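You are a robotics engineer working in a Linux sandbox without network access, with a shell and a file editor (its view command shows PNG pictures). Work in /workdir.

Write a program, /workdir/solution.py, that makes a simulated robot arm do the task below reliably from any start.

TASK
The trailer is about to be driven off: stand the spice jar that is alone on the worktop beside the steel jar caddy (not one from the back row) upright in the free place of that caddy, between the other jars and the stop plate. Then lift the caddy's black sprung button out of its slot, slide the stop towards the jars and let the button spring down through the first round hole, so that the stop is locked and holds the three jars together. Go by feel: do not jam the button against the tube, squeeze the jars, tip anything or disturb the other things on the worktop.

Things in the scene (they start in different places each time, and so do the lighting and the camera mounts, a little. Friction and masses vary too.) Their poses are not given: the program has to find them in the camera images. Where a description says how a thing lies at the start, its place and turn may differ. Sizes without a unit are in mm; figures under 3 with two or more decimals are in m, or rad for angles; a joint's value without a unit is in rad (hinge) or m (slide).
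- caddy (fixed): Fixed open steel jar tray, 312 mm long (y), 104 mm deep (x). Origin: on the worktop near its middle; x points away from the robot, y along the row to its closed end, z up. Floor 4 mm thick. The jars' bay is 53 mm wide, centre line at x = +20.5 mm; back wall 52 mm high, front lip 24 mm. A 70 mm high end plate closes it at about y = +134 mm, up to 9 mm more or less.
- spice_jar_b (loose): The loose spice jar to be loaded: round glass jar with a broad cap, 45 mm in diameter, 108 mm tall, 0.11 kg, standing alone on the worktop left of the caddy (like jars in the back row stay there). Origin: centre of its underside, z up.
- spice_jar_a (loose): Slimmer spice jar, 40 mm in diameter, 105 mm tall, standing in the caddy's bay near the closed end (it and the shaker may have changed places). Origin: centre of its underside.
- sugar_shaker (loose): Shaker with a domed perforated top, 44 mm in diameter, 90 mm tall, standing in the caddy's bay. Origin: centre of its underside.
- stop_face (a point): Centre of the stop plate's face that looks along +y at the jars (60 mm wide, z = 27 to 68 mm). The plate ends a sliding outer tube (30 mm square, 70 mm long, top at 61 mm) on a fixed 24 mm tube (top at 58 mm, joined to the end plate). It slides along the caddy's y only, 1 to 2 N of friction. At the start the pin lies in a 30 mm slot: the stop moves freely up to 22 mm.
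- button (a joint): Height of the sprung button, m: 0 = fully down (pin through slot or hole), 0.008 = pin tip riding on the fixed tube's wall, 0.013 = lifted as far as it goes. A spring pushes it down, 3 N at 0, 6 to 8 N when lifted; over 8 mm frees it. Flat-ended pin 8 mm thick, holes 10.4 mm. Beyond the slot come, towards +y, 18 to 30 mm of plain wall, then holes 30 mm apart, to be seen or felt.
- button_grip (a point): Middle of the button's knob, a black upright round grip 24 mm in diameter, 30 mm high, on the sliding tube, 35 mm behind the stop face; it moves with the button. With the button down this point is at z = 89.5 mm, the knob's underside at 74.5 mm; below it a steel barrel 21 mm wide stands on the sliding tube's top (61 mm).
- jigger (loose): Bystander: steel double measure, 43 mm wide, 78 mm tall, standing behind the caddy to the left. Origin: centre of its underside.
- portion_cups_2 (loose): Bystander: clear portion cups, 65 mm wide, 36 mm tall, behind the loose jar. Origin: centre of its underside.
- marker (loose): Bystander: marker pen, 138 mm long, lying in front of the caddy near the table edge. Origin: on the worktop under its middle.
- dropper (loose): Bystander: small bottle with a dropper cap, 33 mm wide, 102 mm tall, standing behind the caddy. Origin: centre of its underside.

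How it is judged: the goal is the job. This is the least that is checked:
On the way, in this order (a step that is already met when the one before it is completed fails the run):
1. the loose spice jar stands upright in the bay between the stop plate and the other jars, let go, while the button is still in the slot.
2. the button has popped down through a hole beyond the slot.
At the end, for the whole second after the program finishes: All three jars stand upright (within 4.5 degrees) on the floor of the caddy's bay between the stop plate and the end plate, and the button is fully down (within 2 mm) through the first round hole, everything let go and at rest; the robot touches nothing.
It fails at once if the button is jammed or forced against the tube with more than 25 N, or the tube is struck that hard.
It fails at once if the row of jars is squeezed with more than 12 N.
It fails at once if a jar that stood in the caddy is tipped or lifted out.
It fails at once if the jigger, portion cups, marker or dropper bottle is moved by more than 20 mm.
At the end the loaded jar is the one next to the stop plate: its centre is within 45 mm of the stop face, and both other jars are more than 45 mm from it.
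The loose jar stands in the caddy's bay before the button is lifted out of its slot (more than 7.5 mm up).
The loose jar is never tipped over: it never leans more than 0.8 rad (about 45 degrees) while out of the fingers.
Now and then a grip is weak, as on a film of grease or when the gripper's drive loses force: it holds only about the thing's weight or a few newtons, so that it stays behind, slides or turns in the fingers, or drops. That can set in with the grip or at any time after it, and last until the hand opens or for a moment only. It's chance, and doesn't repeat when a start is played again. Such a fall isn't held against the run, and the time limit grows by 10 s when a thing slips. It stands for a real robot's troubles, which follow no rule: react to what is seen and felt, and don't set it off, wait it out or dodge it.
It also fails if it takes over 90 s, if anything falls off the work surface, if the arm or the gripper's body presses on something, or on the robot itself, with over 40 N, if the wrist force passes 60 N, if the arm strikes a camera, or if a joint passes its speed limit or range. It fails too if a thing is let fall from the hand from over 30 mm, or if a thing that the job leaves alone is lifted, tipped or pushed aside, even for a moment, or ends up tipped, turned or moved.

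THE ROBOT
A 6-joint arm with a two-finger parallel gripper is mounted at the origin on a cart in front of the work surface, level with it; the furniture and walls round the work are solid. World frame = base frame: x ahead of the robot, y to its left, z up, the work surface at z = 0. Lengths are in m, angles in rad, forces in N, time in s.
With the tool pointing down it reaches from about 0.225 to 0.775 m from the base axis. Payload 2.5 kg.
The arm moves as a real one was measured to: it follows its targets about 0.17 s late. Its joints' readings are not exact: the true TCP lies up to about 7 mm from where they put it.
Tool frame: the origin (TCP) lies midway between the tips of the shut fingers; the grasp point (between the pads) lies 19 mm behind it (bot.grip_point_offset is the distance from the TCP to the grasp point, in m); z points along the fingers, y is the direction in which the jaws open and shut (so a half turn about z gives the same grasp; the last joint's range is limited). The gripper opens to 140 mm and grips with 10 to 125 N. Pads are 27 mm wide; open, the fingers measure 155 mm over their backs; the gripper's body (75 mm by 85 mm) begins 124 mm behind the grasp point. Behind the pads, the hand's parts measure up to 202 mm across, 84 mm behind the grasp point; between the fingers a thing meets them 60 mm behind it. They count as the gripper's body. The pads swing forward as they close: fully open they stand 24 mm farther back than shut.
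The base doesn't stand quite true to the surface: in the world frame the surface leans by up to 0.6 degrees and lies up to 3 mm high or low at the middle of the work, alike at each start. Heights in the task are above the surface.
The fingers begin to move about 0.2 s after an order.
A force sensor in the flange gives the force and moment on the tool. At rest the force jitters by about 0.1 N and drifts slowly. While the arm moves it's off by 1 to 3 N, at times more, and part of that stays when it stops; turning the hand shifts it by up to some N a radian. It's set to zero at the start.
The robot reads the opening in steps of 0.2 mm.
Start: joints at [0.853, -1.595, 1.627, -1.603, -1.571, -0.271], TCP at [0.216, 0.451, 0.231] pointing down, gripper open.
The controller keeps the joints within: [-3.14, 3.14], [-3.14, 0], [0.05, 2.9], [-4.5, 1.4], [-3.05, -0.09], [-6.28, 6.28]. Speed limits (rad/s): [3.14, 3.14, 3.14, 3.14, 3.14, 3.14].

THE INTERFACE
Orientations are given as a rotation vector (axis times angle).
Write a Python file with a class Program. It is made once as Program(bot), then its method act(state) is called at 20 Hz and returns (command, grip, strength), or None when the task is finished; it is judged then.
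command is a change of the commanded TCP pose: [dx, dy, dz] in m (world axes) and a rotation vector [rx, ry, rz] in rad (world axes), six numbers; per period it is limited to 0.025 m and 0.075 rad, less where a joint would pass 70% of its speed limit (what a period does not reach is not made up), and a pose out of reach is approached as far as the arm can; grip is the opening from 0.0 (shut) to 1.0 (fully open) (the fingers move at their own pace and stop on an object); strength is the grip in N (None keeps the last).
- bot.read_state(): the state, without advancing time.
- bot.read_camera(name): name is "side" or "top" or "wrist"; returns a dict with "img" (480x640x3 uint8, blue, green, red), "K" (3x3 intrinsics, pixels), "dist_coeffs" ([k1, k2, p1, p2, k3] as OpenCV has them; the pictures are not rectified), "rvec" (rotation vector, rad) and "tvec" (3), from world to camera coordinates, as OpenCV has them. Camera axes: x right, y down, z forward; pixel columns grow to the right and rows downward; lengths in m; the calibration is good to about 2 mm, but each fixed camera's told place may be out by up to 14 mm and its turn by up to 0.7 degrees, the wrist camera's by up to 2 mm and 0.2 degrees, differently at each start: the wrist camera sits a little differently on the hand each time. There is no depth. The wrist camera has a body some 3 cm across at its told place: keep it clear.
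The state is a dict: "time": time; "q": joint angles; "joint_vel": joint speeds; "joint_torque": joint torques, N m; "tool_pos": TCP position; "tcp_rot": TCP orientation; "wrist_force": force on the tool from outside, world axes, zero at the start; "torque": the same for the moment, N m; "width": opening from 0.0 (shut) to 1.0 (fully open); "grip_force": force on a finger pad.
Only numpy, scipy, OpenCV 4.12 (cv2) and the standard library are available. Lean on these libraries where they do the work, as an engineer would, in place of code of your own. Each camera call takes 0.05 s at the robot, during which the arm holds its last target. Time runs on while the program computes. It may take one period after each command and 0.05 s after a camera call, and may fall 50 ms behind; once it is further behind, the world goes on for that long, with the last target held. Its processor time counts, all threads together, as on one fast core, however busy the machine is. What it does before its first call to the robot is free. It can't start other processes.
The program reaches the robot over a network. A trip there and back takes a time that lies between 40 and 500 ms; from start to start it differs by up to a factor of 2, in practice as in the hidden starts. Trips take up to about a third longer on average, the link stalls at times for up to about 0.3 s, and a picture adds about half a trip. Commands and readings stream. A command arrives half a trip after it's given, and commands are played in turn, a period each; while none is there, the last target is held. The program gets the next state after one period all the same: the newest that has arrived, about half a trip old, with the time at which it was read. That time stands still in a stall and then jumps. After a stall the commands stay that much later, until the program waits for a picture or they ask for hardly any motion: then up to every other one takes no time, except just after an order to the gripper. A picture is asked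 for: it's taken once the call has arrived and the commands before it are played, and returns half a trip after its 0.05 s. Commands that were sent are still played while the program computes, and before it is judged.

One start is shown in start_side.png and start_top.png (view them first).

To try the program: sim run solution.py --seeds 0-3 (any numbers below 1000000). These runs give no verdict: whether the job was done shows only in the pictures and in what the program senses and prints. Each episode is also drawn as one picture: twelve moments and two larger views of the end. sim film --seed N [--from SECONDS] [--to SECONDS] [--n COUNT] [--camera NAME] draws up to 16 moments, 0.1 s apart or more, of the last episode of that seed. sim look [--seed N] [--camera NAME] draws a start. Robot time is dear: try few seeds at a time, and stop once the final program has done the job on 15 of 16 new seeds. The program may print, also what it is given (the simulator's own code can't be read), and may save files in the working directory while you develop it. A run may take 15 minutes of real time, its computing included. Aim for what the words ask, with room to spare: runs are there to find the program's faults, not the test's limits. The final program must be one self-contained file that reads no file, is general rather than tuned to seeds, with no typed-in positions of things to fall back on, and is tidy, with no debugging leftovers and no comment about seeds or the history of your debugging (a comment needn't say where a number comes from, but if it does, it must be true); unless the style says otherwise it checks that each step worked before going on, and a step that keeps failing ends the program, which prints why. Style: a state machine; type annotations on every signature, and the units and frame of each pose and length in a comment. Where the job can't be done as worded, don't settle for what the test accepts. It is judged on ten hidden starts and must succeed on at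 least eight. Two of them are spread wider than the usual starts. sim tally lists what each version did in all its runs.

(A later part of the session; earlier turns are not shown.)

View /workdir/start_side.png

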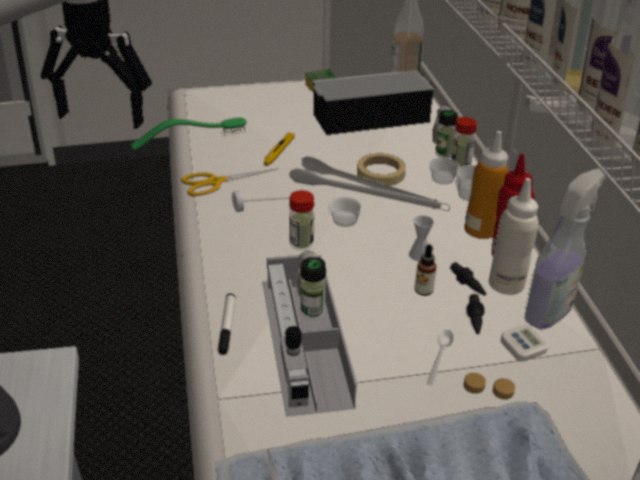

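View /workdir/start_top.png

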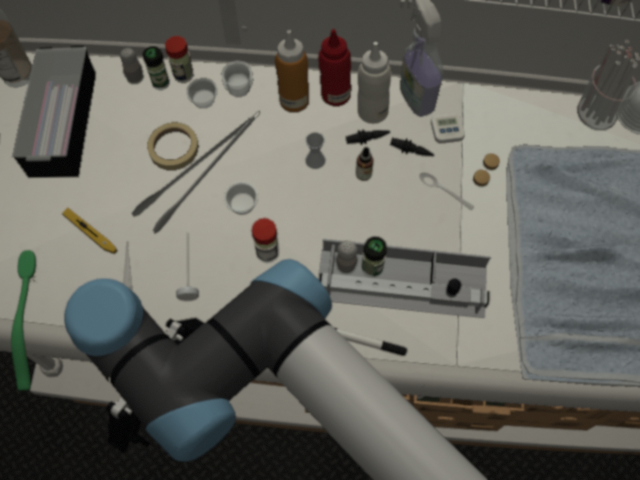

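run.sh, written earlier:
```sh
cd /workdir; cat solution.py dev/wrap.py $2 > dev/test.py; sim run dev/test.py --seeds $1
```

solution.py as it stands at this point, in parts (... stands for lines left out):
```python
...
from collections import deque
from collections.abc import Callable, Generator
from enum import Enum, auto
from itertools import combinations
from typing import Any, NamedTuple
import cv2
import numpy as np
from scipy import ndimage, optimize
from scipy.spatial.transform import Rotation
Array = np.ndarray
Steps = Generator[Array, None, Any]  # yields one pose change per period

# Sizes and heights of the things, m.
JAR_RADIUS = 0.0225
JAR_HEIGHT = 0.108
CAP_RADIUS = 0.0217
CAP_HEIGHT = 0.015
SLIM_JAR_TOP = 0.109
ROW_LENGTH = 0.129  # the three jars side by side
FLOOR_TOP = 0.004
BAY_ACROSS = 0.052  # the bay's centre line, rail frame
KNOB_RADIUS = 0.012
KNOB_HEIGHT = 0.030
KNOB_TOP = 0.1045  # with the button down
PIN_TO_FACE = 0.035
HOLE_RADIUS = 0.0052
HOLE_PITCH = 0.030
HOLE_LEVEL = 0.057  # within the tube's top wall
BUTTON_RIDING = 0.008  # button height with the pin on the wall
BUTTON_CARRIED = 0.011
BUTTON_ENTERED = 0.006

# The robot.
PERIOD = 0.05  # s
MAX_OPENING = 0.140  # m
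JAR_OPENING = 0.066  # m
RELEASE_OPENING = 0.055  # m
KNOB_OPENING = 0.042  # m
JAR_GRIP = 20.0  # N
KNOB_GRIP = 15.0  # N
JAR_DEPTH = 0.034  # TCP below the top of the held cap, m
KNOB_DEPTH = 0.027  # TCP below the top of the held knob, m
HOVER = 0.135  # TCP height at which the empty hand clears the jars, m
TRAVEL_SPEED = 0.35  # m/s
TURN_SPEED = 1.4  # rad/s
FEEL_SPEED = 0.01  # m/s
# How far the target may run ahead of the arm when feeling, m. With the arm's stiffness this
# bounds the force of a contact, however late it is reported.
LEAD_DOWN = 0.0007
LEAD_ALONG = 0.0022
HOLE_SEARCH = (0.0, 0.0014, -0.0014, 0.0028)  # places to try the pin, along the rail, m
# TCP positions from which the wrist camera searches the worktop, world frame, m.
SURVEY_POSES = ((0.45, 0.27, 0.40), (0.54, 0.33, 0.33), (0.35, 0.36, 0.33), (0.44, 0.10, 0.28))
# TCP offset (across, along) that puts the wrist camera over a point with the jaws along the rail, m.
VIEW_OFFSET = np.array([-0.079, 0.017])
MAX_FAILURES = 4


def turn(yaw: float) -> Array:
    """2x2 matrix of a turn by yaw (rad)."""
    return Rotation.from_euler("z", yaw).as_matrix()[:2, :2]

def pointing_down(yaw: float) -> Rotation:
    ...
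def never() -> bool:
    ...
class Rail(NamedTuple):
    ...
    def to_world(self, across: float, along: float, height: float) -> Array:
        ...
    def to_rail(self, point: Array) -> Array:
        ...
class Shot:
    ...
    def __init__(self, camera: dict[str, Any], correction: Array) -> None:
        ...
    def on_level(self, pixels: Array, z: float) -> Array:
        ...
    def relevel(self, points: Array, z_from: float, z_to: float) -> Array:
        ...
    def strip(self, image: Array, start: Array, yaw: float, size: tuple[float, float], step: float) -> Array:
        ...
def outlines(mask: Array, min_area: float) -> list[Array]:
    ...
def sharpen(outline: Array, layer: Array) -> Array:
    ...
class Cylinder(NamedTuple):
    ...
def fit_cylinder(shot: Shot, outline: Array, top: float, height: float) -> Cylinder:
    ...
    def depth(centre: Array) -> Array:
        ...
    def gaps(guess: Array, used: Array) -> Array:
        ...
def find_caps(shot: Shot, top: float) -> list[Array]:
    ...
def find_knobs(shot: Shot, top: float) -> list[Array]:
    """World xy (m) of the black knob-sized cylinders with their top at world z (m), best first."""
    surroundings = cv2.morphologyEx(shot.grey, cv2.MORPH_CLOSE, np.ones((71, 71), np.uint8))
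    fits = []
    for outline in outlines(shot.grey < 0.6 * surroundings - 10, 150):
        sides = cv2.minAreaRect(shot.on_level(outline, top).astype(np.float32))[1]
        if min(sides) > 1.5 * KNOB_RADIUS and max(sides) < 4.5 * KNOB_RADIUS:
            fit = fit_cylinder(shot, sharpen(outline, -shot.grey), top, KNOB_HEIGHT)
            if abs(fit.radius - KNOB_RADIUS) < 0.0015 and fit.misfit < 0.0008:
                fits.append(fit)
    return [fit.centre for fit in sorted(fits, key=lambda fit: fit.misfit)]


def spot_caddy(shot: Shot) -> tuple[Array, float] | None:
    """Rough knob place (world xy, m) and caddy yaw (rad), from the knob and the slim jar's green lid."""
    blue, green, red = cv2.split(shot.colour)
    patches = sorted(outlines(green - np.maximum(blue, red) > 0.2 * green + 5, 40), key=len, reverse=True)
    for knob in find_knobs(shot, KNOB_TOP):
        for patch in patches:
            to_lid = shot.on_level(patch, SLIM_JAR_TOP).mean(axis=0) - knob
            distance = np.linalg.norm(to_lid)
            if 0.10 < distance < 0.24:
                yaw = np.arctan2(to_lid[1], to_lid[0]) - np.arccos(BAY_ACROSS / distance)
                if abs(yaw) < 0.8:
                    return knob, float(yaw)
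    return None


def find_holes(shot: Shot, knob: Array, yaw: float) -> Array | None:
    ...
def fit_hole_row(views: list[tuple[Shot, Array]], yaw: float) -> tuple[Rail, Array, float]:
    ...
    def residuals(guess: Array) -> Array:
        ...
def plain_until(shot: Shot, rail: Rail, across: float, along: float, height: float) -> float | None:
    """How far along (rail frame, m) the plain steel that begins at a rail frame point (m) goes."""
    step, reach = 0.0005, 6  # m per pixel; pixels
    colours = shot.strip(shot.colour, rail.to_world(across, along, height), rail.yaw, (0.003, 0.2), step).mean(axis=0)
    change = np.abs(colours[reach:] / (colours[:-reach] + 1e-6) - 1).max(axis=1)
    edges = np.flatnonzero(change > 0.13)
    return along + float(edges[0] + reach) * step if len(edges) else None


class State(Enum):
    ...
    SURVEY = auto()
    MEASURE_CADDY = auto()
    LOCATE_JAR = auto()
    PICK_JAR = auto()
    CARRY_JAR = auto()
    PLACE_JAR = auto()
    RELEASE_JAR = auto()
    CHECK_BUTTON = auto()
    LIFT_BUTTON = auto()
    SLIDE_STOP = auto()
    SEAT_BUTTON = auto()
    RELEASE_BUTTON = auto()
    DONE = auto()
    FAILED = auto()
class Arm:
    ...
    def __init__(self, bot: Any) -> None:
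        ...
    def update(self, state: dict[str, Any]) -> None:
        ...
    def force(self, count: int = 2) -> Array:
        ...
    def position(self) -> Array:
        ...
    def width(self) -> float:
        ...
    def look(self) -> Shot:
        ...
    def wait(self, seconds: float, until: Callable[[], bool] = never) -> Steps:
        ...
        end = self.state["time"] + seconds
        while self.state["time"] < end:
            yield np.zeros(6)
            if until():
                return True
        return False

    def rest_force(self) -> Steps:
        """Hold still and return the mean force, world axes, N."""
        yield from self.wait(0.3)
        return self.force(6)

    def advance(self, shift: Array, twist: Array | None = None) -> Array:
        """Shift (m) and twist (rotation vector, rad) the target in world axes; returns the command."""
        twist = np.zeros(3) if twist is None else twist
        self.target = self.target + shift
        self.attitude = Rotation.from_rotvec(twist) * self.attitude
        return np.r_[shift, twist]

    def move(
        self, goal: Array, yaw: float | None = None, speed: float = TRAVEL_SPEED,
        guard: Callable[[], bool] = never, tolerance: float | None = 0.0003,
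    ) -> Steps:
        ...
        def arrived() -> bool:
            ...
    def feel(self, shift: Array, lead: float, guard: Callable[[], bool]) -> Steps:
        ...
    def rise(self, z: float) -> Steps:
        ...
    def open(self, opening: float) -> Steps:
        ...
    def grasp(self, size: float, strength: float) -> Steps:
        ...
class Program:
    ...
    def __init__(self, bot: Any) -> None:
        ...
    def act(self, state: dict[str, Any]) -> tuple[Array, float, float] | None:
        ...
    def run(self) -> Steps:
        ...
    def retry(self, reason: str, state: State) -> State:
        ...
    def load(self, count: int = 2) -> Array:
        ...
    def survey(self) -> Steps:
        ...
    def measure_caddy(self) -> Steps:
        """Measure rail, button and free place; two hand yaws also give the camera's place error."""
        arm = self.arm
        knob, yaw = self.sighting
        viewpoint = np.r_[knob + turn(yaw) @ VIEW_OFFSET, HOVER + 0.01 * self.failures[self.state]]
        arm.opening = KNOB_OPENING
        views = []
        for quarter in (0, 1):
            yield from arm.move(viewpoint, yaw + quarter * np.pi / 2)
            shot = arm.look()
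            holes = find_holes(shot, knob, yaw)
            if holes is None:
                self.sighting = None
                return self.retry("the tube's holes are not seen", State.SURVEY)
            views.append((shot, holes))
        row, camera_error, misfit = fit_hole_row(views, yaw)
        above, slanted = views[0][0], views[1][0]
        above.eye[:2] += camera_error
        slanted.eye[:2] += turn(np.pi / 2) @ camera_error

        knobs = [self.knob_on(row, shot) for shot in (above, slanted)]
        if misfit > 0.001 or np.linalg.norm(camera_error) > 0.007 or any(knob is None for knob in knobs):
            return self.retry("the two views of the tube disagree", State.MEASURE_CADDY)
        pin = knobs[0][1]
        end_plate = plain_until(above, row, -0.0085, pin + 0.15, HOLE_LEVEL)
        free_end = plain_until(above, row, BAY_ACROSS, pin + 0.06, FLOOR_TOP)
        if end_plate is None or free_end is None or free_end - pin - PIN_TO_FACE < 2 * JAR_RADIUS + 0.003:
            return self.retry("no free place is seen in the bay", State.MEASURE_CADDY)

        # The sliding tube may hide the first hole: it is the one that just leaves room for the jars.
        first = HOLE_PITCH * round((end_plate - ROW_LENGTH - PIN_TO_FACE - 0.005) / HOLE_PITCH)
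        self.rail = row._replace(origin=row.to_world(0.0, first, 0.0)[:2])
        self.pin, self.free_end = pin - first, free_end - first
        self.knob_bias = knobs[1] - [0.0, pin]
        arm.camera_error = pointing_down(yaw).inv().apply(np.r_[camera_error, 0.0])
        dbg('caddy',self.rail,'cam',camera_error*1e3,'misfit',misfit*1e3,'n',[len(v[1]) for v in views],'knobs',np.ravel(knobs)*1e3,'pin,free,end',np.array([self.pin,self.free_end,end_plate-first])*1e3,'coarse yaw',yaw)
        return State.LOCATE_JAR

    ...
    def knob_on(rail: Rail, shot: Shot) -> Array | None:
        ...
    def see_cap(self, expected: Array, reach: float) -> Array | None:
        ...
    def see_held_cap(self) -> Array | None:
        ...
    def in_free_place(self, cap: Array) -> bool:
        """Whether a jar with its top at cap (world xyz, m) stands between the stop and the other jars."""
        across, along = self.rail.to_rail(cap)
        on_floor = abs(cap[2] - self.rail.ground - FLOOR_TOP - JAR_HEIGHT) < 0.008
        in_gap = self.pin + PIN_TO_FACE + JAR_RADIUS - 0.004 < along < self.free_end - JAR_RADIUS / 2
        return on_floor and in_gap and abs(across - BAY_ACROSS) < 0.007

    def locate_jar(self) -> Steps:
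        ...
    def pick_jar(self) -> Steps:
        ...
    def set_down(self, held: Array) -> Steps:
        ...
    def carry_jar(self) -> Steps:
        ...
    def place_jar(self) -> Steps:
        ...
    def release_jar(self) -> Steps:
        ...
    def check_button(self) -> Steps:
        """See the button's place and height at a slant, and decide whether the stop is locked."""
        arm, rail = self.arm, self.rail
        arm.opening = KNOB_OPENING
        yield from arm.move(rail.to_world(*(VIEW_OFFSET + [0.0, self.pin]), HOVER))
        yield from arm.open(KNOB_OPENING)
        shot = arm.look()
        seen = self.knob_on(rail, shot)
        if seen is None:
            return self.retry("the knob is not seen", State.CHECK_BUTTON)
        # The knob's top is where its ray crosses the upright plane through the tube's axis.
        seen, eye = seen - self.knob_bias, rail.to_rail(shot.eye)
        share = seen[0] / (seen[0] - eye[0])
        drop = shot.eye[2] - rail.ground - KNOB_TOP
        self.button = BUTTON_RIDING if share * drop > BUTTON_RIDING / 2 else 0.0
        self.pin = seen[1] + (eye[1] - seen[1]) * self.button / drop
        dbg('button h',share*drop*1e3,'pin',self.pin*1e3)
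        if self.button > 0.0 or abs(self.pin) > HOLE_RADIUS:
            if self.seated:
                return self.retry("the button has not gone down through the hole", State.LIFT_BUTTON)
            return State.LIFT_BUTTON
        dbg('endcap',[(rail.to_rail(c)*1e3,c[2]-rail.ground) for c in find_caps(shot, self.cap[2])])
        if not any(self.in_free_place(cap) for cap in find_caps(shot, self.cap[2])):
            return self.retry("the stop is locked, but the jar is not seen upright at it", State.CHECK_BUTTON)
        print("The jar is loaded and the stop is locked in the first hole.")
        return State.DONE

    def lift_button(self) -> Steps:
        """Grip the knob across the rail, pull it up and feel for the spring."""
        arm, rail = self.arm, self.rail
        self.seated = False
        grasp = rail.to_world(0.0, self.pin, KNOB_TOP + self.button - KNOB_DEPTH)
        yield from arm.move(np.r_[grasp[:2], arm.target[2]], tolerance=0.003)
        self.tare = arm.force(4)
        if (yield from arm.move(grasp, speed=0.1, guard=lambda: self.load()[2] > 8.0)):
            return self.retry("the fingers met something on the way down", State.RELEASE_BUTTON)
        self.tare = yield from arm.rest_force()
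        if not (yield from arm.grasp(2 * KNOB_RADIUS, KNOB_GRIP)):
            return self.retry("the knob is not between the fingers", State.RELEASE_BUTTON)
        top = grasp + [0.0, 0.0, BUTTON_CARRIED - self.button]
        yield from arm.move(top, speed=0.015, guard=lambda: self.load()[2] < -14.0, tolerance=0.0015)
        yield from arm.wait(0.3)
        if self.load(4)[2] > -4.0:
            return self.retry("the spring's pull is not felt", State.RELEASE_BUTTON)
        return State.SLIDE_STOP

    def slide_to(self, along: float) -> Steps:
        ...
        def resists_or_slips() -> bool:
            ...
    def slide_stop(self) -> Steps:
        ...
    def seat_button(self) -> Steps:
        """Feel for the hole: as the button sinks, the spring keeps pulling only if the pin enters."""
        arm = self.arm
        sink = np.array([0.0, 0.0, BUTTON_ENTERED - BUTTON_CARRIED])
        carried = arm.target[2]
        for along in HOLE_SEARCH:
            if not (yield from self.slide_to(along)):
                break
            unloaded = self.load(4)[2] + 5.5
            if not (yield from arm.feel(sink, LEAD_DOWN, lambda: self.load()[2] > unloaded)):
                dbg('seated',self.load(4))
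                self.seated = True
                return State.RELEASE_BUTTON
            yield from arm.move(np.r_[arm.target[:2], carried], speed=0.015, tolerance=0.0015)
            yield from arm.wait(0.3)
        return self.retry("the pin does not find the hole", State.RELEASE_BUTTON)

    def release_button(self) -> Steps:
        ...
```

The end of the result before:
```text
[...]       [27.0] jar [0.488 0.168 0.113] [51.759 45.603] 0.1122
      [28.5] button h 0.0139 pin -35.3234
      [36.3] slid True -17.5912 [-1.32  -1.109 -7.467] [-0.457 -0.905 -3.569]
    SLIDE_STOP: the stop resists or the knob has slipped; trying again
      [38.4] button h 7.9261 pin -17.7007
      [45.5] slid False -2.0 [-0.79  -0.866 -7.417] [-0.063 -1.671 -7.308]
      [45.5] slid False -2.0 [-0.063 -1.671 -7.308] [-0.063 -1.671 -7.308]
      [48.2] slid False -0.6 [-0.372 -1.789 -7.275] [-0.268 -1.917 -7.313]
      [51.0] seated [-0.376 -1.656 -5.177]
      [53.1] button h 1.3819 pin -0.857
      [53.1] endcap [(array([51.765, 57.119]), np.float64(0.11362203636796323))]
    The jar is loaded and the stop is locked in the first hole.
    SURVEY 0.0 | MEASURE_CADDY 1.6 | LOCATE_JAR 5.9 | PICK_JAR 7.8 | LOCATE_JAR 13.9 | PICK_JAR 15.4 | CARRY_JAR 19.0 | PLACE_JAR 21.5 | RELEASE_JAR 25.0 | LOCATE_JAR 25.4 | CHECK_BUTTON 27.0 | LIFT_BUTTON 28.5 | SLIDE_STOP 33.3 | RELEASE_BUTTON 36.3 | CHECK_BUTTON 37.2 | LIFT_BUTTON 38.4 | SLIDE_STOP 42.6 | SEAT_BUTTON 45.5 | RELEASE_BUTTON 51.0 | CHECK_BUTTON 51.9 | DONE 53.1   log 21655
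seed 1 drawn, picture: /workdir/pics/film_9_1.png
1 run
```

```bash
cd /workdir; sed -i 's| < along < self.free_end - JAR_RADIUS / 2| < along < self.free_end|' solution.py; bash dev/run.sh 10-17 > dev/o1.txt; grep -v -E "caps \[|slid False|seated|drawn|\] jar " dev/o1.txt | sed -E 's/SURVEY 0.0.*(DONE|FAILED)/\1/' | cut -c1-260
```

```text
seed 10: ran (42.42 s)
  peaks (forces smoothed over 0.04 s; joint_speed as a share of its limit): {'wrist_N': 11.32, 'joint_speed': 0.43}
  printed:
      [6.3] caddy Rail(origin=array([0.512, 0.083]), yaw=-0.1499295323205949, ground=0.0005586925929919632) cam [ 0.795 -1.951] misfit 0.211 n [5, 5] knobs [ -0.504 -45.899  -1.716 -43.474] pin,free,end [-45.899  79.101 169.601] coarse yaw -0.1313
      [18.2] landed -0.4539
      [21.8] button h 0.2201 pin -46.0337
      [40.8] button h 1.1878 pin -0.3931
      [40.8] endcap [(array([49.692, 57.908]), np.float64(0.1143124763840902))]
    The jar is loaded and the stop is locked in the first hole.
    DONE 40.8   log 94458
seed 11: ran (40.28 s)
  peaks (forces smoothed over 0.04 s; joint_speed as a share of its limit): {'wrist_N': 10.0, 'joint_speed': 0.43}
  printed:
      [6.2] caddy Rail(origin=array([0.47 , 0.187]), yaw=-0.203176739499403, ground=0.001827108437758451) cam [1.589 0.56 ] misfit 0.0938 n [5, 4] knobs [ -0.569 -30.775  -2.145 -28.705] pin,free,end [-30.775  78.725 169.225] coarse yaw -0.2012
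      [18.4] landed -1.163
      [22.2] button h 0.0762 pin -30.7449
      [38.6] button h 0.443 pin -0.465
      [38.6] endcap [(array([51.33 , 57.036]), np.float64(0.11476918344936164))]
    The jar is loaded and the stop is locked in the first hole.
    DONE 38.6   log 1203
seed 12: ran (40.33 s)
  peaks (forces smoothed over 0.04 s; joint_speed as a share of its limit): {'wrist_N': 9.4, 'joint_speed': 0.43}
  printed:
      [6.1] caddy Rail(origin=array([0.538, 0.12 ]), yaw=-0.13774116166622472, ground=0.003576091637560497) cam [-0.762 -0.643] misfit 0.1723 n [5, 4] knobs [ -0.59  -37.034  -1.815 -34.556] pin,free,end [-37.034  75.466 169.466] coarse yaw -0.1425
      [17.9] landed -0.8399
      [21.4] button h 0.0155 pin -37.1357
      [38.7] button h 0.5881 pin -0.4298
      [38.7] endcap [(array([48.627, 56.826]), np.float64(0.11450022378438525))]
    The jar is loaded and the stop is locked in the first hole.
    DONE 38.7   log 30784
seed 13: ran (45.03 s)
  peaks (forces smoothed over 0.04 s; joint_speed as a share of its limit): {'wrist_N': 7.99, 'joint_speed': 0.43}
  printed:
      [6.1] caddy Rail(origin=array([0.596, 0.103]), yaw=-0.10215615965717098, ground=0.0032026721473972764) cam [-0.227  1.012] misfit 0.0904 n [5, 5] knobs [ -0.6   -45.336  -1.794 -43.358] pin,free,end [-45.336  76.164 169.664] coarse yaw -0.1068
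      [18.9] landed -0.0712
      [22.9] button h -0.1883 pin -45.3118
      [43.3] button h 0.3517 pin -0.4319
      [43.3] endcap [(array([50.304, 56.513]), np.float64(0.11409487706464783))]
    The jar is loaded and the stop is locked in the first hole.
    DONE 43.3   log 13320
seed 14: ran (39.71 s)
  peaks (forces smoothed over 0.04 s; joint_speed as a share of its limit): {'wrist_N': 8.27, 'joint_speed': 0.43}
  printed:
      [5.9] caddy Rail(origin=array([0.581, 0.105]), yaw=0.16213443871733096, ground=0.002266855179652668) cam [0.626 0.051] misfit 0.2387 n [5, 5] knobs [ -0.6   -40.974  -1.729 -38.912] pin,free,end [-40.974  68.026 169.526] coarse yaw 0.2097
      [17.8] landed -0.7719
      [21.5] button h 0.4627 pin -41.0008
      [38.1] button h 1.3921 pin -0.267
      [38.1] endcap [(array([53.046, 57.439]), np.float64(0.11372807313652478))]
    The jar is loaded and the stop is locked in the first hole.
    DONE 38.1   log 52581
seed 15: ran (41.46 s)
  peaks (forces smoothed over 0.04 s; joint_speed as a share of its limit): {'wrist_N': 10.1, 'joint_speed': 0.43}
  printed:
      [6.0] caddy Rail(origin=array([0.462, 0.072]), yaw=-0.19713720887501146, ground=0.0015767545831414497) cam [-0.282 -2.41 ] misfit 0.1813 n [5, 5] knobs [ -0.435 -43.801  -1.517 -41.562] pin,free,end [-43.801  79.199 170.199] coarse yaw -0.1688
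      [18.3] landed -0.5964
      [21.8] button h 0.3648 pin -43.8821
      [39.9] button h 1.1174 pin -0.4108
      [39.9] endcap [(array([50.744, 57.993]), np.float64(0.11447844828788516))]
    The jar is loaded and the stop is locked in the first hole.
    DONE 39.9   log 96314
seed 16: ran (40.58 s)
  peaks (forces smoothed over 0.04 s; joint_speed as a share of its limit): {'wrist_N': 9.96, 'joint_speed': 0.43}
  printed:
      [6.2] caddy Rail(origin=array([0.571, 0.069]), yaw=-0.062288488459347445, ground=0.0026037399921899473) cam [ 1.078 -0.581] misfit 0.1548 n [5, 4] knobs [ -0.751 -31.155  -1.876 -29.065] pin,free,end [-31.155  75.845 169.345] coarse yaw -0.0846
      [19.3] landed -0.9264
      [23.0] button h -0.0474 pin -31.2367
      [38.9] button h 0.7341 pin -0.4394
      [38.9] endcap [(array([50.35 , 57.938]), np.float64(0.11548482707616652))]
    The jar is loaded and the stop is locked in the first hole.
    DONE 38.9   log 77905
seed 17: ran (46.34 s)
  peaks (forces smoothed over 0.04 s; joint_speed as a share of its limit): {'wrist_N': 8.73, 'joint_speed': 0.43}
  printed:
      [6.5] caddy Rail(origin=array([0.566, 0.06 ]), yaw=-0.05639507312274423, ground=0.0026618566802584544) cam [-1.248 -0.268] misfit 0.1119 n [5, 5] knobs [ -0.604 -46.919  -1.733 -44.976] pin,free,end [-46.919  75.081 169.581] coarse yaw -0.0737
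      [19.7] landed 0.58
      [23.6] button h -0.3607 pin -47.0841
      [44.6] button h 0.1069 pin -0.2806
      [44.6] endcap [(array([52.41 , 57.262]), np.float64(0.11552912814109448))]
    The jar is loaded and the stop is locked in the first hole.
    DONE 44.6   log 27062
8 run
```

```bash
cd /workdir; cat > dev/t5.py <<'E'
import sys,glob; sys.path.insert(0,'.')
from solution import *
import pickle
np.set_printoptions(precision=1,suppress=True,linewidth=220)
rng=np.random.default_rng(0); ims=[]
def kn(shot,k,top):
    sur=cv2.morphologyEx(shot.grey, cv2.MORPH_CLOSE, np.ones((71, 71), np.uint8))
    o=min(outlines(shot.grey < 0.6 * sur - 10, 50),key=lambda o:np.linalg.norm(shot.on_level(o,top).mean(0)-k))
    f=fit_cylinder(shot,sharpen(o,-shot.grey),top,KNOB_HEIGHT); u,v=o.mean(0).astype(int)
    return 'r%.1f m%.2f L%d a%d g%d/%d'%(f.radius*1e3,f.misfit*1e3,1e3*max(cv2.minAreaRect(shot.on_level(o,top).astype(np.float32))[1]),cv2.contourArea(o.astype(np.float32)),shot.grey[v,u],sur[v,u])
for f in sorted(glob.glob('dev/r_*.pkl')):
    P,L,r=pickle.load(open(f,'rb')); rail=Rail(*r); S=[Shot(c,np.zeros(3)) for c in P[:3]]
    k,y=spot_caddy(S[0]); ok=''
    for g,b,n in [(.5,0,2),(1.15,0,2),(1.3,0,0),(.8,45,2),(1,0,4)]:
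        T=[Shot(dict(c,img=np.clip(c['img']*float(g)+b+rng.normal(0,n,c['img'].shape),0,255).astype(np.uint8)),np.zeros(3)) for c in P[:5]]
        pin=rail.to_rail(k)[1]; e=plain_until(T[1],rail,-.0065,pin+.15,.057) or 0; fe=plain_until(T[1],rail,.052,pin+.06,.004) or 0
        ok+=' '+''.join('.' if x else c for c,x in zip('ShHkKefcCD',[spot_caddy(T[0]),find_holes(T[1],k,y) is not None,find_holes(T[2],k,y) is not None,Program.knob_on(rail,T[1]) is not None,Program.knob_on(rail,T[2]) is not None,abs(e-.17)<.006,.062<fe<.085,find_caps(T[0],.108),find_caps(T[3],.108),find_caps(T[4],.12)]))
    print(f[6:-4].ljust(6),*[kn(s,k,KNOB_TOP+rail.ground) for s in S],ok,sep=' | ')
    ims.append(P[1]['img'][:190])
    cv2.putText(ims[-1],f[6:-4],(500,30),0,.8,(0,0,255),2)
while len(ims)%3: ims.append(ims[0]*0)
cv2.imwrite('m.png',np.vstack([np.hstack(ims[k:k+3]) for k in range(0,len(ims),3)]))
E
python3 dev/t5.py
```

View /workdir/m.png

```text
1203   | r11.8 m0.26 L25 a308 g38/227 | r11.7 m0.14 L22 a1150 g44/200 | r11.7 m0.19 L34 a1352 g40/203 |  .....e.... .....e.... .....e.... .....e.... .....e....
13320  | r11.9 m0.32 L32 a412 g87/220 | r11.8 m0.18 L23 a1176 g83/177 | r11.8 m0.23 L34 a1361 g80/191 |  .......... .......... .......... .......... ..........
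15972  | r11.8 m0.20 L33 a345 g78/232 | r11.8 m0.17 L22 a1126 g79/182 | r11.8 m0.18 L34 a1320 g69/180 |  .......... .......... .......... S......... ..........
21655  | r11.9 m0.18 L33 a349 g85/230 | r11.8 m0.15 L22 a1120 g78/178 | r11.9 m0.19 L31 a1231 g67/177 |  S......... .......... .......... S..k...... ..........
27062  | r12.2 m0.47 L36 a442 g49/212 | r11.7 m0.17 L23 a1166 g53/173 | r11.8 m0.22 L34 a1370 g56/189 |  .......... .......... .......... .......... ..........
30784  | r11.8 m0.12 L30 a372 g69/230 | r11.7 m0.14 L22 a1175 g70/185 | r11.8 m0.21 L34 a1376 g72/203 |  .......... .......... .......... .......... ..........
3914   | r11.9 m0.35 L29 a387 g68/212 | r11.7 m0.16 L22 a1183 g59/166 | r11.8 m0.24 L35 a1391 g60/187 |  .......... .......... .......... .......... ..........
52581  | r12.0 m0.19 L31 a396 g90/211 | r11.8 m0.16 L22 a1140 g74/157 | r11.8 m0.19 L34 a1297 g71/168 |  S....e.... .....e.... .....e.... S..kK..... .....e....
6558   | r11.8 m0.23 L35 a495 g42/214 | r11.7 m0.13 L22 a1153 g51/190 | r11.8 m0.22 L34 a1340 g40/190 |  .....e.... .....e.... .....e.... .....e.... .....e....
77065  | r12.1 m0.29 L31 a392 g83/212 | r11.7 m0.16 L22 a1166 g84/173 | r11.8 m0.20 L34 a1362 g81/192 |  .......... .......... .......... .......... ..........
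77905  | r12.2 m0.39 L34 a398 g90/202 | r11.8 m0.17 L22 a1154 g83/180 | r11.8 m0.21 L34 a1345 g87/197 |  S....e.... .....e.... .....e.... S..k...... .....e....
85474  | r11.6 m0.25 L37 a382 g39/224 | r11.7 m0.17 L22 a1143 g84/185 | r11.8 m0.22 L34 a1338 g69/177 |  .......... .......... .......... .......... ..........
94458  | r11.9 m0.29 L35 a403 g51/232 | r11.7 m0.15 L22 a1143 g57/179 | r11.8 m0.24 L34 a1317 g53/178 |  .....e.... .....e.... .....e.... .....e.... .....e....
96314  | r12.0 m0.21 L36 a385 g85/233 | r11.8 m0.15 L22 a1151 g109/201 | r11.8 m0.18 L34 a1340 g105/199 |  .......... .......... .......... S......... ..........
```

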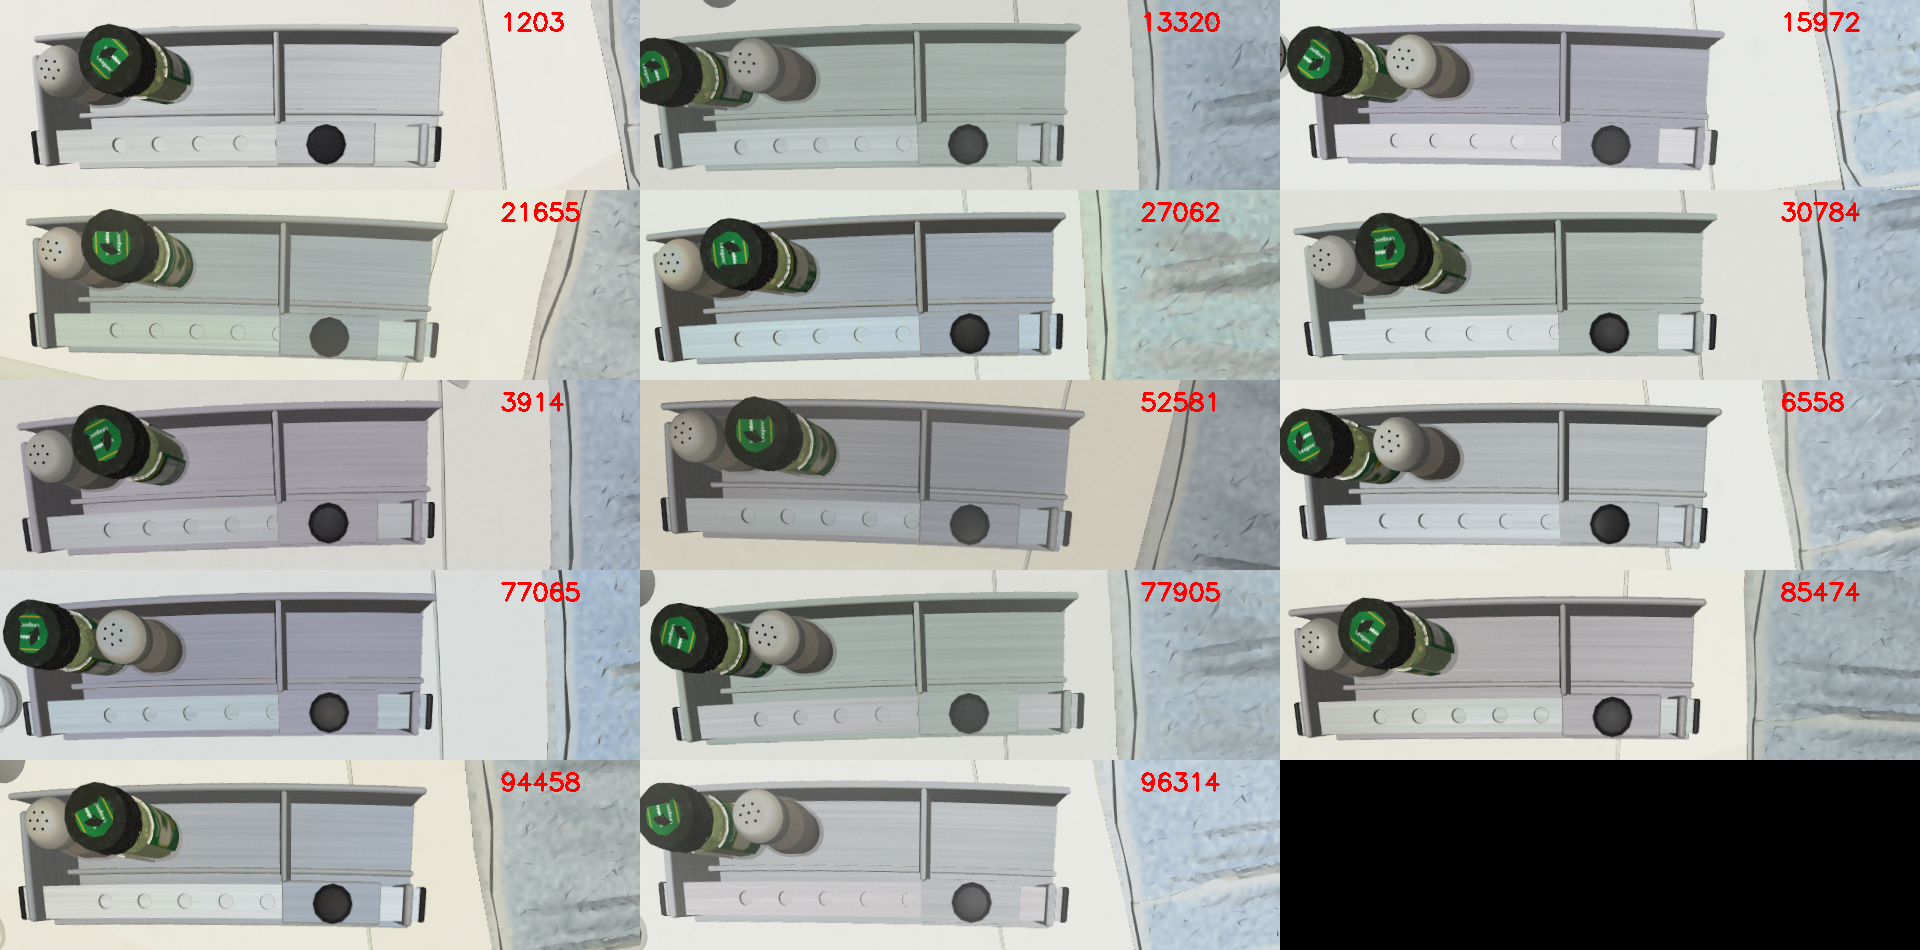

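```bash
cd /workdir; cat dev/ed.py - > dev/e3.py <<'E'
rep("""    fits = []
    for outline in outlines(shot.grey < 0.6 * surroundings - 10, 150):
""","""    # Glare can turn the knob grey, so several degrees of darkness are tried.
    blobs = [blob for share in (0.4, 0.55, 0.68, 0.8) for blob in outlines(shot.grey < share * surroundings, 150)]
    fits = []
    for outline in blobs:
""")
rep("> 0.2 * green + 5, 40)","> 0.16 * green + 4, 40)")
rep("""    colours = shot.strip(shot.colour, rail.to_world(across, along, height), rail.yaw, (0.003, 0.2), step).mean(axis=0)
""","""    strip = shot.strip(shot.colour, rail.to_world(across, along, height), rail.yaw, (0.003, 0.2), step)
    colours = ndimage.median_filter(strip.mean(axis=0), (11, 1))  # drops thin lines such as hole rims
""")
rep("""        self.rail = row._replace(""","""        if not TRAVEL_RANGE[0] < first - pin < TRAVEL_RANGE[1]:
            return self.retry("the first hole is not at a plausible distance", State.MEASURE_CADDY)
        self.rail = row._replace(""")
rep("BUTTON_RIDING = 0.008  # button height with the pin on the wall\nBUTTON_CARRIED = 0.011\nBUTTON_ENTERED = 0.006\n",
"TRAVEL_RANGE = (0.020, 0.070)  # from anywhere in the slot to the first hole, with a margin\nBUTTON_RIDING = 0.008  # button height with the pin on the wall\nBUTTON_CARRIED = 0.011  # with the pin clear of the wall\nBUTTON_ENTERED = 0.006  # with the pin's tip inside a hole\n")
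rep("self.load(4)[2] > -4.0","self.load(4)[2] > -4.7")
save()
E
python3 dev/e3.py; python3 dev/t5.py | awk -F'|' '{print $1,$5}'
cat > dev/f2.py <<'E'
_Q=Program
class Program(_Q):
    def lift_button(s):
        global BUTTON_CARRIED
        BUTTON_CARRIED=0.007 if s.failures[State.SLIDE_STOP]==0 else 0.011
        return (yield from super().lift_button())
E
bash dev/run.sh 3 dev/f2.py | grep -v "caps \["
```

```text
1203      .......... .......... .......... .......... ..........
13320     .......... .......... .......... .......... ..........
15972     .......... .......... .......... .......... ..........
21655     .......... .......... .......... .......... ..........
27062     .......... .......... .......... .......... ..........
30784     .......... .......... .......... .......... ..........
3914      .......... .......... .......... .......... ..........
52581     .......... .......... .......... .......... ..........
6558      .......... .......... .......... .......... .....e....
77065     .......... .......... .......... .......... ..........
77905     .......... .......... .......... .......... ..........
85474     .......... .......... .......... .......... ..........
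94458     .......... .......... .......... .......... ..........
96314     .......... .......... .......... .......... ..........
seed 3: ran (49.0 s, 0.14 s of it while the program computed)
  peaks (forces smoothed over 0.04 s; joint_speed as a share of its limit): {'wrist_N': 14.86, 'joint_speed': 0.43}
  printed:
      [6.1] caddy Rail(origin=array([0.426, 0.065]), yaw=0.0399592773513334, ground=0.0005982455475518866) cam [ 0.089 -0.552] misfit 0.1105 n [5, 5] knobs [ -0.46  -50.312  -1.592 -48.007] pin,free,end [-50.312  77.188 169.188] coarse yaw 0.0495
      [8.4] jar [0.558 0.428 0.112] [146.172 357.235] 0.1116
      [18.2] landed 0.1447
      [20.3] jar [0.476 0.112 0.112] [51.62  44.548] 0.1118
      [21.8] button h -0.2005 pin -50.4536
      [30.4] slid True -28.8107 [-0.911 -0.696 -6.087] [-0.235 -8.422 -6.969]
    SLIDE_STOP: the stop resists or the knob has slipped; trying again
      [32.5] button h 0.3946 pin -29.3233
      [42.5] slid False 0.0 [ 0.018 -0.706 -7.42 ] [ 0.637 -1.534 -7.513]
      [42.5] slid False 0.0 [ 0.637 -1.534 -7.513] [ 0.637 -1.534 -7.513]
      [45.2] seated [ 0.087 -1.286 -5.497]
      [47.3] button h 1.312 pin -0.1635
      [47.3] endcap [(array([48.839, 58.014]), np.float64(0.11477765634396164))]
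    The jar is loaded and the stop is locked in the first hole.
    SURVEY 0.0 | MEASURE_CADDY 1.6 | LOCATE_JAR 6.1 | PICK_JAR 8.4 | CARRY_JAR 12.0 | PLACE_JAR 14.7 | RELEASE_JAR 18.2 | LOCATE_JAR 18.6 | CHECK_BUTTON 20.3 | LIFT_BUTTON 21.8 | SLIDE_STOP 26.4 | RELEASE_BUTTON 30.4 | CHECK_BUTTON 31.3 | LIFT_BUTTON 32.5 | SLIDE_STOP 37.4 | SEAT_BUTTON 42.5 | RELEASE_BUTTON 45.2 | CHECK_BUTTON 46.1 | DONE 47.3   log 85474
seed 3 drawn, picture: /workdir/pics/film_18_3.png
1 run
```

```bash
cd /workdir; cp solution.py dev/solution_dbg.py; sed -i '/^ *dbg(/d' solution.py; cat dev/ed.py - > dev/e4.py <<'E'
rep('''print("The jar is loaded and the stop is locked in the first hole.")''','''print(f"The jar is loaded and the button is down in the first hole, {self.pin * 1000:+.1f} mm off centre.")''')
between("    def rest_force","    def advance","")
rep("        self.tare = yield from arm.rest_force()\n","        yield from arm.wait(0.3)\n        self.tare = arm.force(6)\n")
rep("SLIM_JAR_TOP = 0.109","SLIM_JAR_TOP = 0.109  # standing in the bay")
rep("MAX_FAILURES = 4","MAX_FAILURES = 4  # of one state, before the program gives up")
save()
E
python3 dev/e4.py; awk 'length>120' solution.py; sed -n '/^class Program/,$p' solution.py
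```

```text
class Program:
    """State machine for the job: each state's method returns the next state."""

    def __init__(self, bot: Any) -> None:
        self.arm = Arm(bot)
        self.state = State.SURVEY
        self.failures = dict.fromkeys(State, 0)
        self.sighting: tuple[Array, float] | None = None  # knob (world xy, m) and caddy yaw (rad)
        self.rail: Rail | None = None
        self.cap: Array | None = None  # top centre of the loose jar, world xyz, m
        self.free_end = 0.0  # where the other jars begin, along the rail, m
        self.pin = 0.0  # the button's place along the rail, m
        self.button = 0.0  # the button's height when last seen, m
        self.seated = False  # whether the pin was felt to enter the hole
        self.knob_bias = np.zeros(2)  # of the slanted view of the knob, rail frame, m
        self.tare = np.zeros(3)  # force reading without contact, world axes, N
        self.steps = self.run()

    def act(self, state: dict[str, Any]) -> tuple[Array, float, float] | None:
        """One control period."""
        self.arm.update(state)
        command = next(self.steps, None)
        return None if command is None else (command, self.arm.opening / MAX_OPENING, self.arm.strength)

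    def run(self) -> Steps:
        """Run states until the job is done or given up."""
        handlers = {
            State.SURVEY: self.survey,
            State.MEASURE_CADDY: self.measure_caddy,
            State.LOCATE_JAR: self.locate_jar,
            State.PICK_JAR: self.pick_jar,
            State.CARRY_JAR: self.carry_jar,
            State.PLACE_JAR: self.place_jar,
            State.RELEASE_JAR: self.release_jar,
            State.CHECK_BUTTON: self.check_button,
            State.LIFT_BUTTON: self.lift_button,
            State.SLIDE_STOP: self.slide_stop,
            State.SEAT_BUTTON: self.seat_button,
            State.RELEASE_BUTTON: self.release_button,
        }
        while self.state in handlers:
            self.state = yield from handlers[self.state]()

    def retry(self, reason: str, state: State) -> State:
        """Count a failure of the current state; go on with another unless it keeps failing."""
        self.failures[self.state] += 1
        give_up = self.failures[self.state] >= MAX_FAILURES
        print(f"{self.state.name}: {reason}; {'giving up' if give_up else 'trying again'}")
        return State.FAILED if give_up else state

    def load(self, count: int = 2) -> Array:
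        """Force on the tool since the tare, as (across, along, up) in the rail frame, N."""
        force = self.arm.force(count) - self.tare
        return np.r_[force[:2] @ turn(self.rail.yaw), force[2]]

    def survey(self) -> Steps:
        """Find the caddy and the red-capped jar beside it from high above."""
        for pose in SURVEY_POSES:
            yield from self.arm.move(np.array(pose), 0.0, tolerance=0.002)
            shot = self.arm.look()
            self.sighting = self.sighting or spot_caddy(shot)
            if self.sighting is None:
                continue
            knob, yaw = self.sighting
            closed_end = knob + turn(yaw) @ [0.0, 0.2]
            caps = [cap for cap in find_caps(shot, JAR_HEIGHT) if abs(cap[2] - JAR_HEIGHT) < 0.05]
            places = [shot.relevel(cap[:2], cap[2], JAR_HEIGHT) for cap in caps]
            places = [place for place in places if np.linalg.norm(place) < 0.82]
            if places:
                self.cap = np.r_[min(places, key=lambda place: np.linalg.norm(place - closed_end)), JAR_HEIGHT]
                return State.MEASURE_CADDY if self.rail is None else State.LOCATE_JAR
        return self.retry("no caddy in sight" if self.sighting is None else "no upright jar in sight", State.SURVEY)

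    def measure_caddy(self) -> Steps:
        """Measure rail, button and free place; two hand yaws also give the camera's place error."""
        arm = self.arm
        knob, yaw = self.sighting
        viewpoint = np.r_[knob + turn(yaw) @ VIEW_OFFSET, HOVER + 0.01 * self.failures[self.state]]
        arm.opening = KNOB_OPENING
        views = []
        for quarter in (0, 1):
            yield from arm.move(viewpoint, yaw + quarter * np.pi / 2)
            shot = arm.look()
            holes = find_holes(shot, knob, yaw)
            if holes is None:
                self.sighting = None
                return self.retry("the tube's holes are not seen", State.SURVEY)
            views.append((shot, holes))
        row, camera_error, misfit = fit_hole_row(views, yaw)
        above, slanted = views[0][0], views[1][0]
        above.eye[:2] += camera_error
        slanted.eye[:2] += turn(np.pi / 2) @ camera_error

        knobs = [self.knob_on(row, shot) for shot in (above, slanted)]
        if misfit > 0.001 or np.linalg.norm(camera_error) > 0.007 or any(knob is None for knob in knobs):
            return self.retry("the two views of the tube disagree", State.MEASURE_CADDY)
        pin = knobs[0][1]
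        end_plate = plain_until(above, row, -0.0085, pin + 0.15, HOLE_LEVEL)
        free_end = plain_until(above, row, BAY_ACROSS, pin + 0.06, FLOOR_TOP)
        if end_plate is None or free_end is None or free_end - pin - PIN_TO_FACE < 2 * JAR_RADIUS + 0.003:
            return self.retry("no free place is seen in the bay", State.MEASURE_CADDY)

        # The sliding tube may hide the first hole: it is the one that just leaves room for the jars.
        first = HOLE_PITCH * round((end_plate - ROW_LENGTH - PIN_TO_FACE - 0.005) / HOLE_PITCH)
        if not TRAVEL_RANGE[0] < first - pin < TRAVEL_RANGE[1]:
            return self.retry("the first hole is not at a plausible distance", State.MEASURE_CADDY)
        self.rail = row._replace(origin=row.to_world(0.0, first, 0.0)[:2])
        self.pin, self.free_end = pin - first, free_end - first
        self.knob_bias = knobs[1] - [0.0, pin]
        arm.camera_error = pointing_down(yaw).inv().apply(np.r_[camera_error, 0.0])
        return State.LOCATE_JAR

    @staticmethod
    def knob_on(rail: Rail, shot: Shot) -> Array | None:
        """Where the knob's top appears (rail frame, m) if the button is taken to be down."""
        places = (rail.to_rail(knob) for knob in find_knobs(shot, rail.ground + KNOB_TOP))
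        return next((place for place in places if abs(place[0]) < 0.008 and abs(place[1]) < 0.14), None)

    def see_cap(self, expected: Array, reach: float) -> Array | None:
        """Look for the cap's top (world xyz, m) within reach (m) sideways of where it is expected."""
        caps = find_caps(self.arm.look(), expected[2])
        return next((cap for cap in caps if np.linalg.norm((cap - expected)[:2]) < reach), None)

    def see_held_cap(self) -> Array | None:
        """Top centre of the held cap relative to the TCP, world axes, m."""
        if self.arm.width() < CAP_RADIUS:
            return None
        cap = self.see_cap(self.arm.target + [0.0, 0.0, JAR_DEPTH], 0.02)
        return None if cap is None else cap - self.arm.target

    def in_free_place(self, cap: Array) -> bool:
        """Whether a jar with its top at cap (world xyz, m) stands between the stop and the other jars."""
        across, along = self.rail.to_rail(cap)
        on_floor = abs(cap[2] - self.rail.ground - FLOOR_TOP - JAR_HEIGHT) < 0.008
        in_gap = self.pin + PIN_TO_FACE + JAR_RADIUS - 0.004 < along < self.free_end
        return on_floor and in_gap and abs(across - BAY_ACROSS) < 0.007

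    def locate_jar(self) -> Steps:
        """Look straight down on the jar, and decide whether it still has to be loaded."""
        arm, rail = self.arm, self.rail
        yaw = rail.yaw + np.pi / 2
        yield from arm.rise(rail.ground + HOVER)
        yield from arm.move(np.r_[self.cap[:2] + turn(yaw) @ VIEW_OFFSET, rail.ground + HOVER], yaw)
        cap = self.see_cap(self.cap, 0.06)
        if cap is None or abs(cap[2] - rail.ground - JAR_HEIGHT) > 0.02:
            return self.retry("the jar is not standing where it was expected", State.SURVEY)
        placed, self.cap = self.in_free_place(self.cap), cap
        if self.in_free_place(cap):
            return State.CHECK_BUTTON
        return self.retry("the jar does not stand in the free place", State.PICK_JAR) if placed else State.PICK_JAR

    def pick_jar(self) -> Steps:
        """Grip the cap, lift it a little and check that it came along."""
        arm = self.arm
        grasp = self.cap - [0.0, 0.0, JAR_DEPTH]
        arm.opening = JAR_OPENING
        yield from arm.move(np.r_[grasp[:2], arm.target[2]], tolerance=0.003)
        self.tare = arm.force(4)
        if (yield from arm.move(grasp, speed=0.1, guard=lambda: self.load()[2] > 8.0, tolerance=0.001)):
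            return self.retry("the fingers met something on the way down", State.LOCATE_JAR)
        if (yield from arm.grasp(2 * CAP_RADIUS, JAR_GRIP)):
            yield from arm.move(grasp + [0.0, 0.0, 0.012], speed=0.1, tolerance=0.001)
            held = self.see_held_cap()
            if held is not None and held[2] > JAR_DEPTH - 0.004:
                return State.CARRY_JAR
            if held is not None:
                yield from self.set_down(held)
        yield from arm.open(JAR_OPENING)
        return self.retry("the jar is not held firmly", State.LOCATE_JAR)

    def set_down(self, held: Array) -> Steps:
        """Sink until the jar, its cap at held (from the TCP, world axes, m), is felt to stand."""
        arm = self.arm
        self.tare = arm.force(3)
        depth = max(arm.target[2] + held[2] - self.cap[2], 0.0) + 0.005
        yield from arm.feel(np.array([0.0, 0.0, -depth]), LEAD_DOWN, lambda: self.load()[2] > 2.5)

    def carry_jar(self) -> Steps:
        """Take the jar over the other jars to above the free place."""
        arm, rail = self.arm, self.rail
        middle = (self.pin + PIN_TO_FACE + self.free_end) / 2
        along = max(middle, self.free_end - JAR_RADIUS - 0.009)
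        self.cap = rail.to_world(BAY_ACROSS, along, FLOOR_TOP + JAR_HEIGHT)
        z = rail.ground + SLIM_JAR_TOP + 0.03 + JAR_HEIGHT - JAR_DEPTH
        yield from arm.rise(z)
        yield from arm.move(np.r_[self.cap[:2], z], tolerance=0.002)
        return State.PLACE_JAR

    def place_jar(self) -> Steps:
        """Lower the jar in stages, watching it in the hand, until the floor is felt."""
        arm = self.arm
        for clearance in (JAR_DEPTH + 0.005, 0.003):
            held = self.see_held_cap()
            if held is None:
                yield from arm.open(RELEASE_OPENING)
                return self.retry("the jar has slipped out of the hand", State.LOCATE_JAR)
            goal = self.cap - held + [0.0, 0.0, clearance]
            yield from arm.move(np.r_[goal[:2], arm.target[2]], speed=0.05, tolerance=None)
            self.tare = arm.force(3)
            speed = min(2.0 * abs(arm.target[2] - goal[2]) + 0.01, 0.2)
            if (yield from arm.move(goal, speed=speed, guard=lambda: self.load()[2] > 6.0, tolerance=0.001)):
                held = self.see_held_cap()
                if held is not None and arm.target[2] + held[2] > self.cap[2] + 0.008:
                    return self.retry("the jar met something above the floor", State.CARRY_JAR)
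                break
        else:
            yield from self.set_down(held)
        return State.RELEASE_JAR

    def release_jar(self) -> Steps:
        """Open the jaws just enough to leave the jar standing."""
        if not (yield from self.arm.open(RELEASE_OPENING)):
            return self.retry("the jaws do not open", State.RELEASE_JAR)
        return State.LOCATE_JAR

    def check_button(self) -> Steps:
        """See the button's place and height at a slant, and decide whether the stop is locked."""
        arm, rail = self.arm, self.rail
        arm.opening = KNOB_OPENING
        yield from arm.move(rail.to_world(*(VIEW_OFFSET + [0.0, self.pin]), HOVER))
        yield from arm.open(KNOB_OPENING)
        shot = arm.look()
        seen = self.knob_on(rail, shot)
        if seen is None:
            return self.retry("the knob is not seen", State.CHECK_BUTTON)
        # The knob's top is where its ray crosses the upright plane through the tube's axis.
        seen, eye = seen - self.knob_bias, rail.to_rail(shot.eye)
        share = seen[0] / (seen[0] - eye[0])
        drop = shot.eye[2] - rail.ground - KNOB_TOP
        self.button = BUTTON_RIDING if share * drop > BUTTON_RIDING / 2 else 0.0
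        self.pin = seen[1] + (eye[1] - seen[1]) * self.button / drop
        if self.button > 0.0 or abs(self.pin) > HOLE_RADIUS:
            if self.seated:
                return self.retry("the button has not gone down through the hole", State.LIFT_BUTTON)
            return State.LIFT_BUTTON
        if not any(self.in_free_place(cap) for cap in find_caps(shot, self.cap[2])):
            return self.retry("the stop is locked, but the jar is not seen upright at it", State.CHECK_BUTTON)
        print(f"The jar is loaded and the button is down in the first hole, {self.pin * 1000:+.1f} mm off centre.")
        return State.DONE

    def lift_button(self) -> Steps:
        """Grip the knob across the rail, pull it up and feel for the spring."""
        arm, rail = self.arm, self.rail
        self.seated = False
        grasp = rail.to_world(0.0, self.pin, KNOB_TOP + self.button - KNOB_DEPTH)
        yield from arm.move(np.r_[grasp[:2], arm.target[2]], tolerance=0.003)
        self.tare = arm.force(4)
        if (yield from arm.move(grasp, speed=0.1, guard=lambda: self.load()[2] > 8.0)):
            return self.retry("the fingers met something on the way down", State.RELEASE_BUTTON)
        yield from arm.wait(0.3)
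        self.tare = arm.force(6)
        if not (yield from arm.grasp(2 * KNOB_RADIUS, KNOB_GRIP)):
            return self.retry("the knob is not between the fingers", State.RELEASE_BUTTON)
        top = grasp + [0.0, 0.0, BUTTON_CARRIED - self.button]
        yield from arm.move(top, speed=0.015, guard=lambda: self.load()[2] < -14.0, tolerance=0.0015)
        yield from arm.wait(0.3)
        if self.load(4)[2] > -4.7:
            return self.retry("the spring's pull is not felt", State.RELEASE_BUTTON)
        return State.SLIDE_STOP

    def slide_to(self, along: float) -> Steps:
        """Carry the lifted button to a place along the rail (m); returns whether it got there."""
        arm, rail = self.arm, self.rail
        shift = np.r_[turn(rail.yaw) @ [0.0, along - rail.to_rail(arm.target)[1]], 0.0]
        before = self.load(4)

        def resists_or_slips() -> bool:
            change = self.load() - before
            return abs(change[1]) > 7.0 or change[2] > 3.0

        stopped = yield from arm.feel(shift, LEAD_ALONG, resists_or_slips)
        self.pin = rail.to_rail(arm.target)[1]
        return not stopped

    def slide_stop(self) -> Steps:
        """Slide the stop until the pin is over the first hole."""
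        if not (yield from self.slide_to(0.0)):
            return self.retry("the stop resists or the knob has slipped", State.RELEASE_BUTTON)
        return State.SEAT_BUTTON

    def seat_button(self) -> Steps:
        """Feel for the hole: as the button sinks, the spring keeps pulling only if the pin enters."""
        arm = self.arm
        sink = np.array([0.0, 0.0, BUTTON_ENTERED - BUTTON_CARRIED])
        carried = arm.target[2]
        for along in HOLE_SEARCH:
            if not (yield from self.slide_to(along)):
                break
            unloaded = self.load(4)[2] + 5.5
            if not (yield from arm.feel(sink, LEAD_DOWN, lambda: self.load()[2] > unloaded)):
                self.seated = True
                return State.RELEASE_BUTTON
            yield from arm.move(np.r_[arm.target[:2], carried], speed=0.015, tolerance=0.0015)
            yield from arm.wait(0.3)
        return self.retry("the pin does not find the hole", State.RELEASE_BUTTON)

    def release_button(self) -> Steps:
        """Let the button spring down, and take the hand away."""
        if not (yield from self.arm.open(KNOB_OPENING)):
            return self.retry("the jaws do not open", State.RELEASE_BUTTON)
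        yield from self.arm.rise(self.rail.ground + HOVER)
        return State.CHECK_BUTTON
```

```bash
cd /workdir; cat dev/ed.py - > dev/e5.py <<'E'
rep("np.linalg.norm(place) < 0.82]","np.linalg.norm(place) < SEARCH_RADIUS]")
rep("# TCP offset (across","SEARCH_RADIUS = 0.82  # from the base axis, just beyond reach; leaves out the back row, m\n# TCP offset (across")
save()
E
python3 dev/e5.py; grep -c dbg solution.py; sim run solution.py --seeds 1000-1007
```

```text
0
seed 1000: ran (40.99 s, 0.18 s of it while the program computed)
  peaks (forces smoothed over 0.04 s; joint_speed as a share of its limit): {'wrist_N': 7.13, 'joint_speed': 0.43}
  printed:
    The jar is loaded and the button is down in the first hole, -0.5 mm off centre.
seed 1001: ran (41.53 s, 0.13 s of it while the program computed)
  peaks (forces smoothed over 0.04 s; joint_speed as a share of its limit): {'wrist_N': 9.93, 'joint_speed': 0.43}
  printed:
    The jar is loaded and the button is down in the first hole, -0.2 mm off centre.
seed 1002: ran (44.88 s, 0.17 s of it while the program computed)
  peaks (forces smoothed over 0.04 s; joint_speed as a share of its limit): {'wrist_N': 9.66, 'joint_speed': 0.43}
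  printed:
    The jar is loaded and the button is down in the first hole, -0.5 mm off centre.
seed 1003: ran (42.46 s, 0.16 s of it while the program computed)
  peaks (forces smoothed over 0.04 s; joint_speed as a share of its limit): {'wrist_N': 9.84, 'joint_speed': 0.43}
  printed:
    The jar is loaded and the button is down in the first hole, -0.4 mm off centre.
seed 1004: ran (38.98 s, 0.12 s of it while the program computed)
  peaks (forces smoothed over 0.04 s; joint_speed as a share of its limit): {'wrist_N': 10.52, 'joint_speed': 0.43}
  printed:
    The jar is loaded and the button is down in the first hole, -0.3 mm off centre.
seed 1005: ran (39.72 s, 0.24 s of it while the program computed)
  peaks (forces smoothed over 0.04 s; joint_speed as a share of its limit): {'wrist_N': 7.36, 'joint_speed': 0.43}
  printed:
    The jar is loaded and the button is down in the first hole, -0.2 mm off centre.
seed 1006: ran (40.85 s, 0.16 s of it while the program computed)
  peaks (forces smoothed over 0.04 s; joint_speed as a share of its limit): {'wrist_N': 9.47, 'joint_speed': 0.43}
  printed:
    The jar is loaded and the button is down in the first hole, -0.4 mm off centre.
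seed 1007: ran (41.72 s, 0.13 s of it while the program computed)
  peaks (forces smoothed over 0.04 s; joint_speed as a share of its limit): {'wrist_N': 10.14, 'joint_speed': 0.43}
  printed:
    The jar is loaded and the button is down in the first hole, -0.5 mm off centre.
seed 1000 drawn, picture: /workdir/pics/film_26_1000.png
seed 1001 drawn, picture: /workdir/pics/film_26_1001.png
seed 1002 drawn, picture: /workdir/pics/film_26_1002.png
seed 1003 drawn, picture: /workdir/pics/film_26_1003.png
seed 1004 drawn, picture: /workdir/pics/film_26_1004.png
seed 1005 drawn, picture: /workdir/pics/film_26_1005.png
seed 1006 drawn, picture: /workdir/pics/film_26_1006.png
seed 1007 drawn, picture: /workdir/pics/film_26_1007.png
8 run
```

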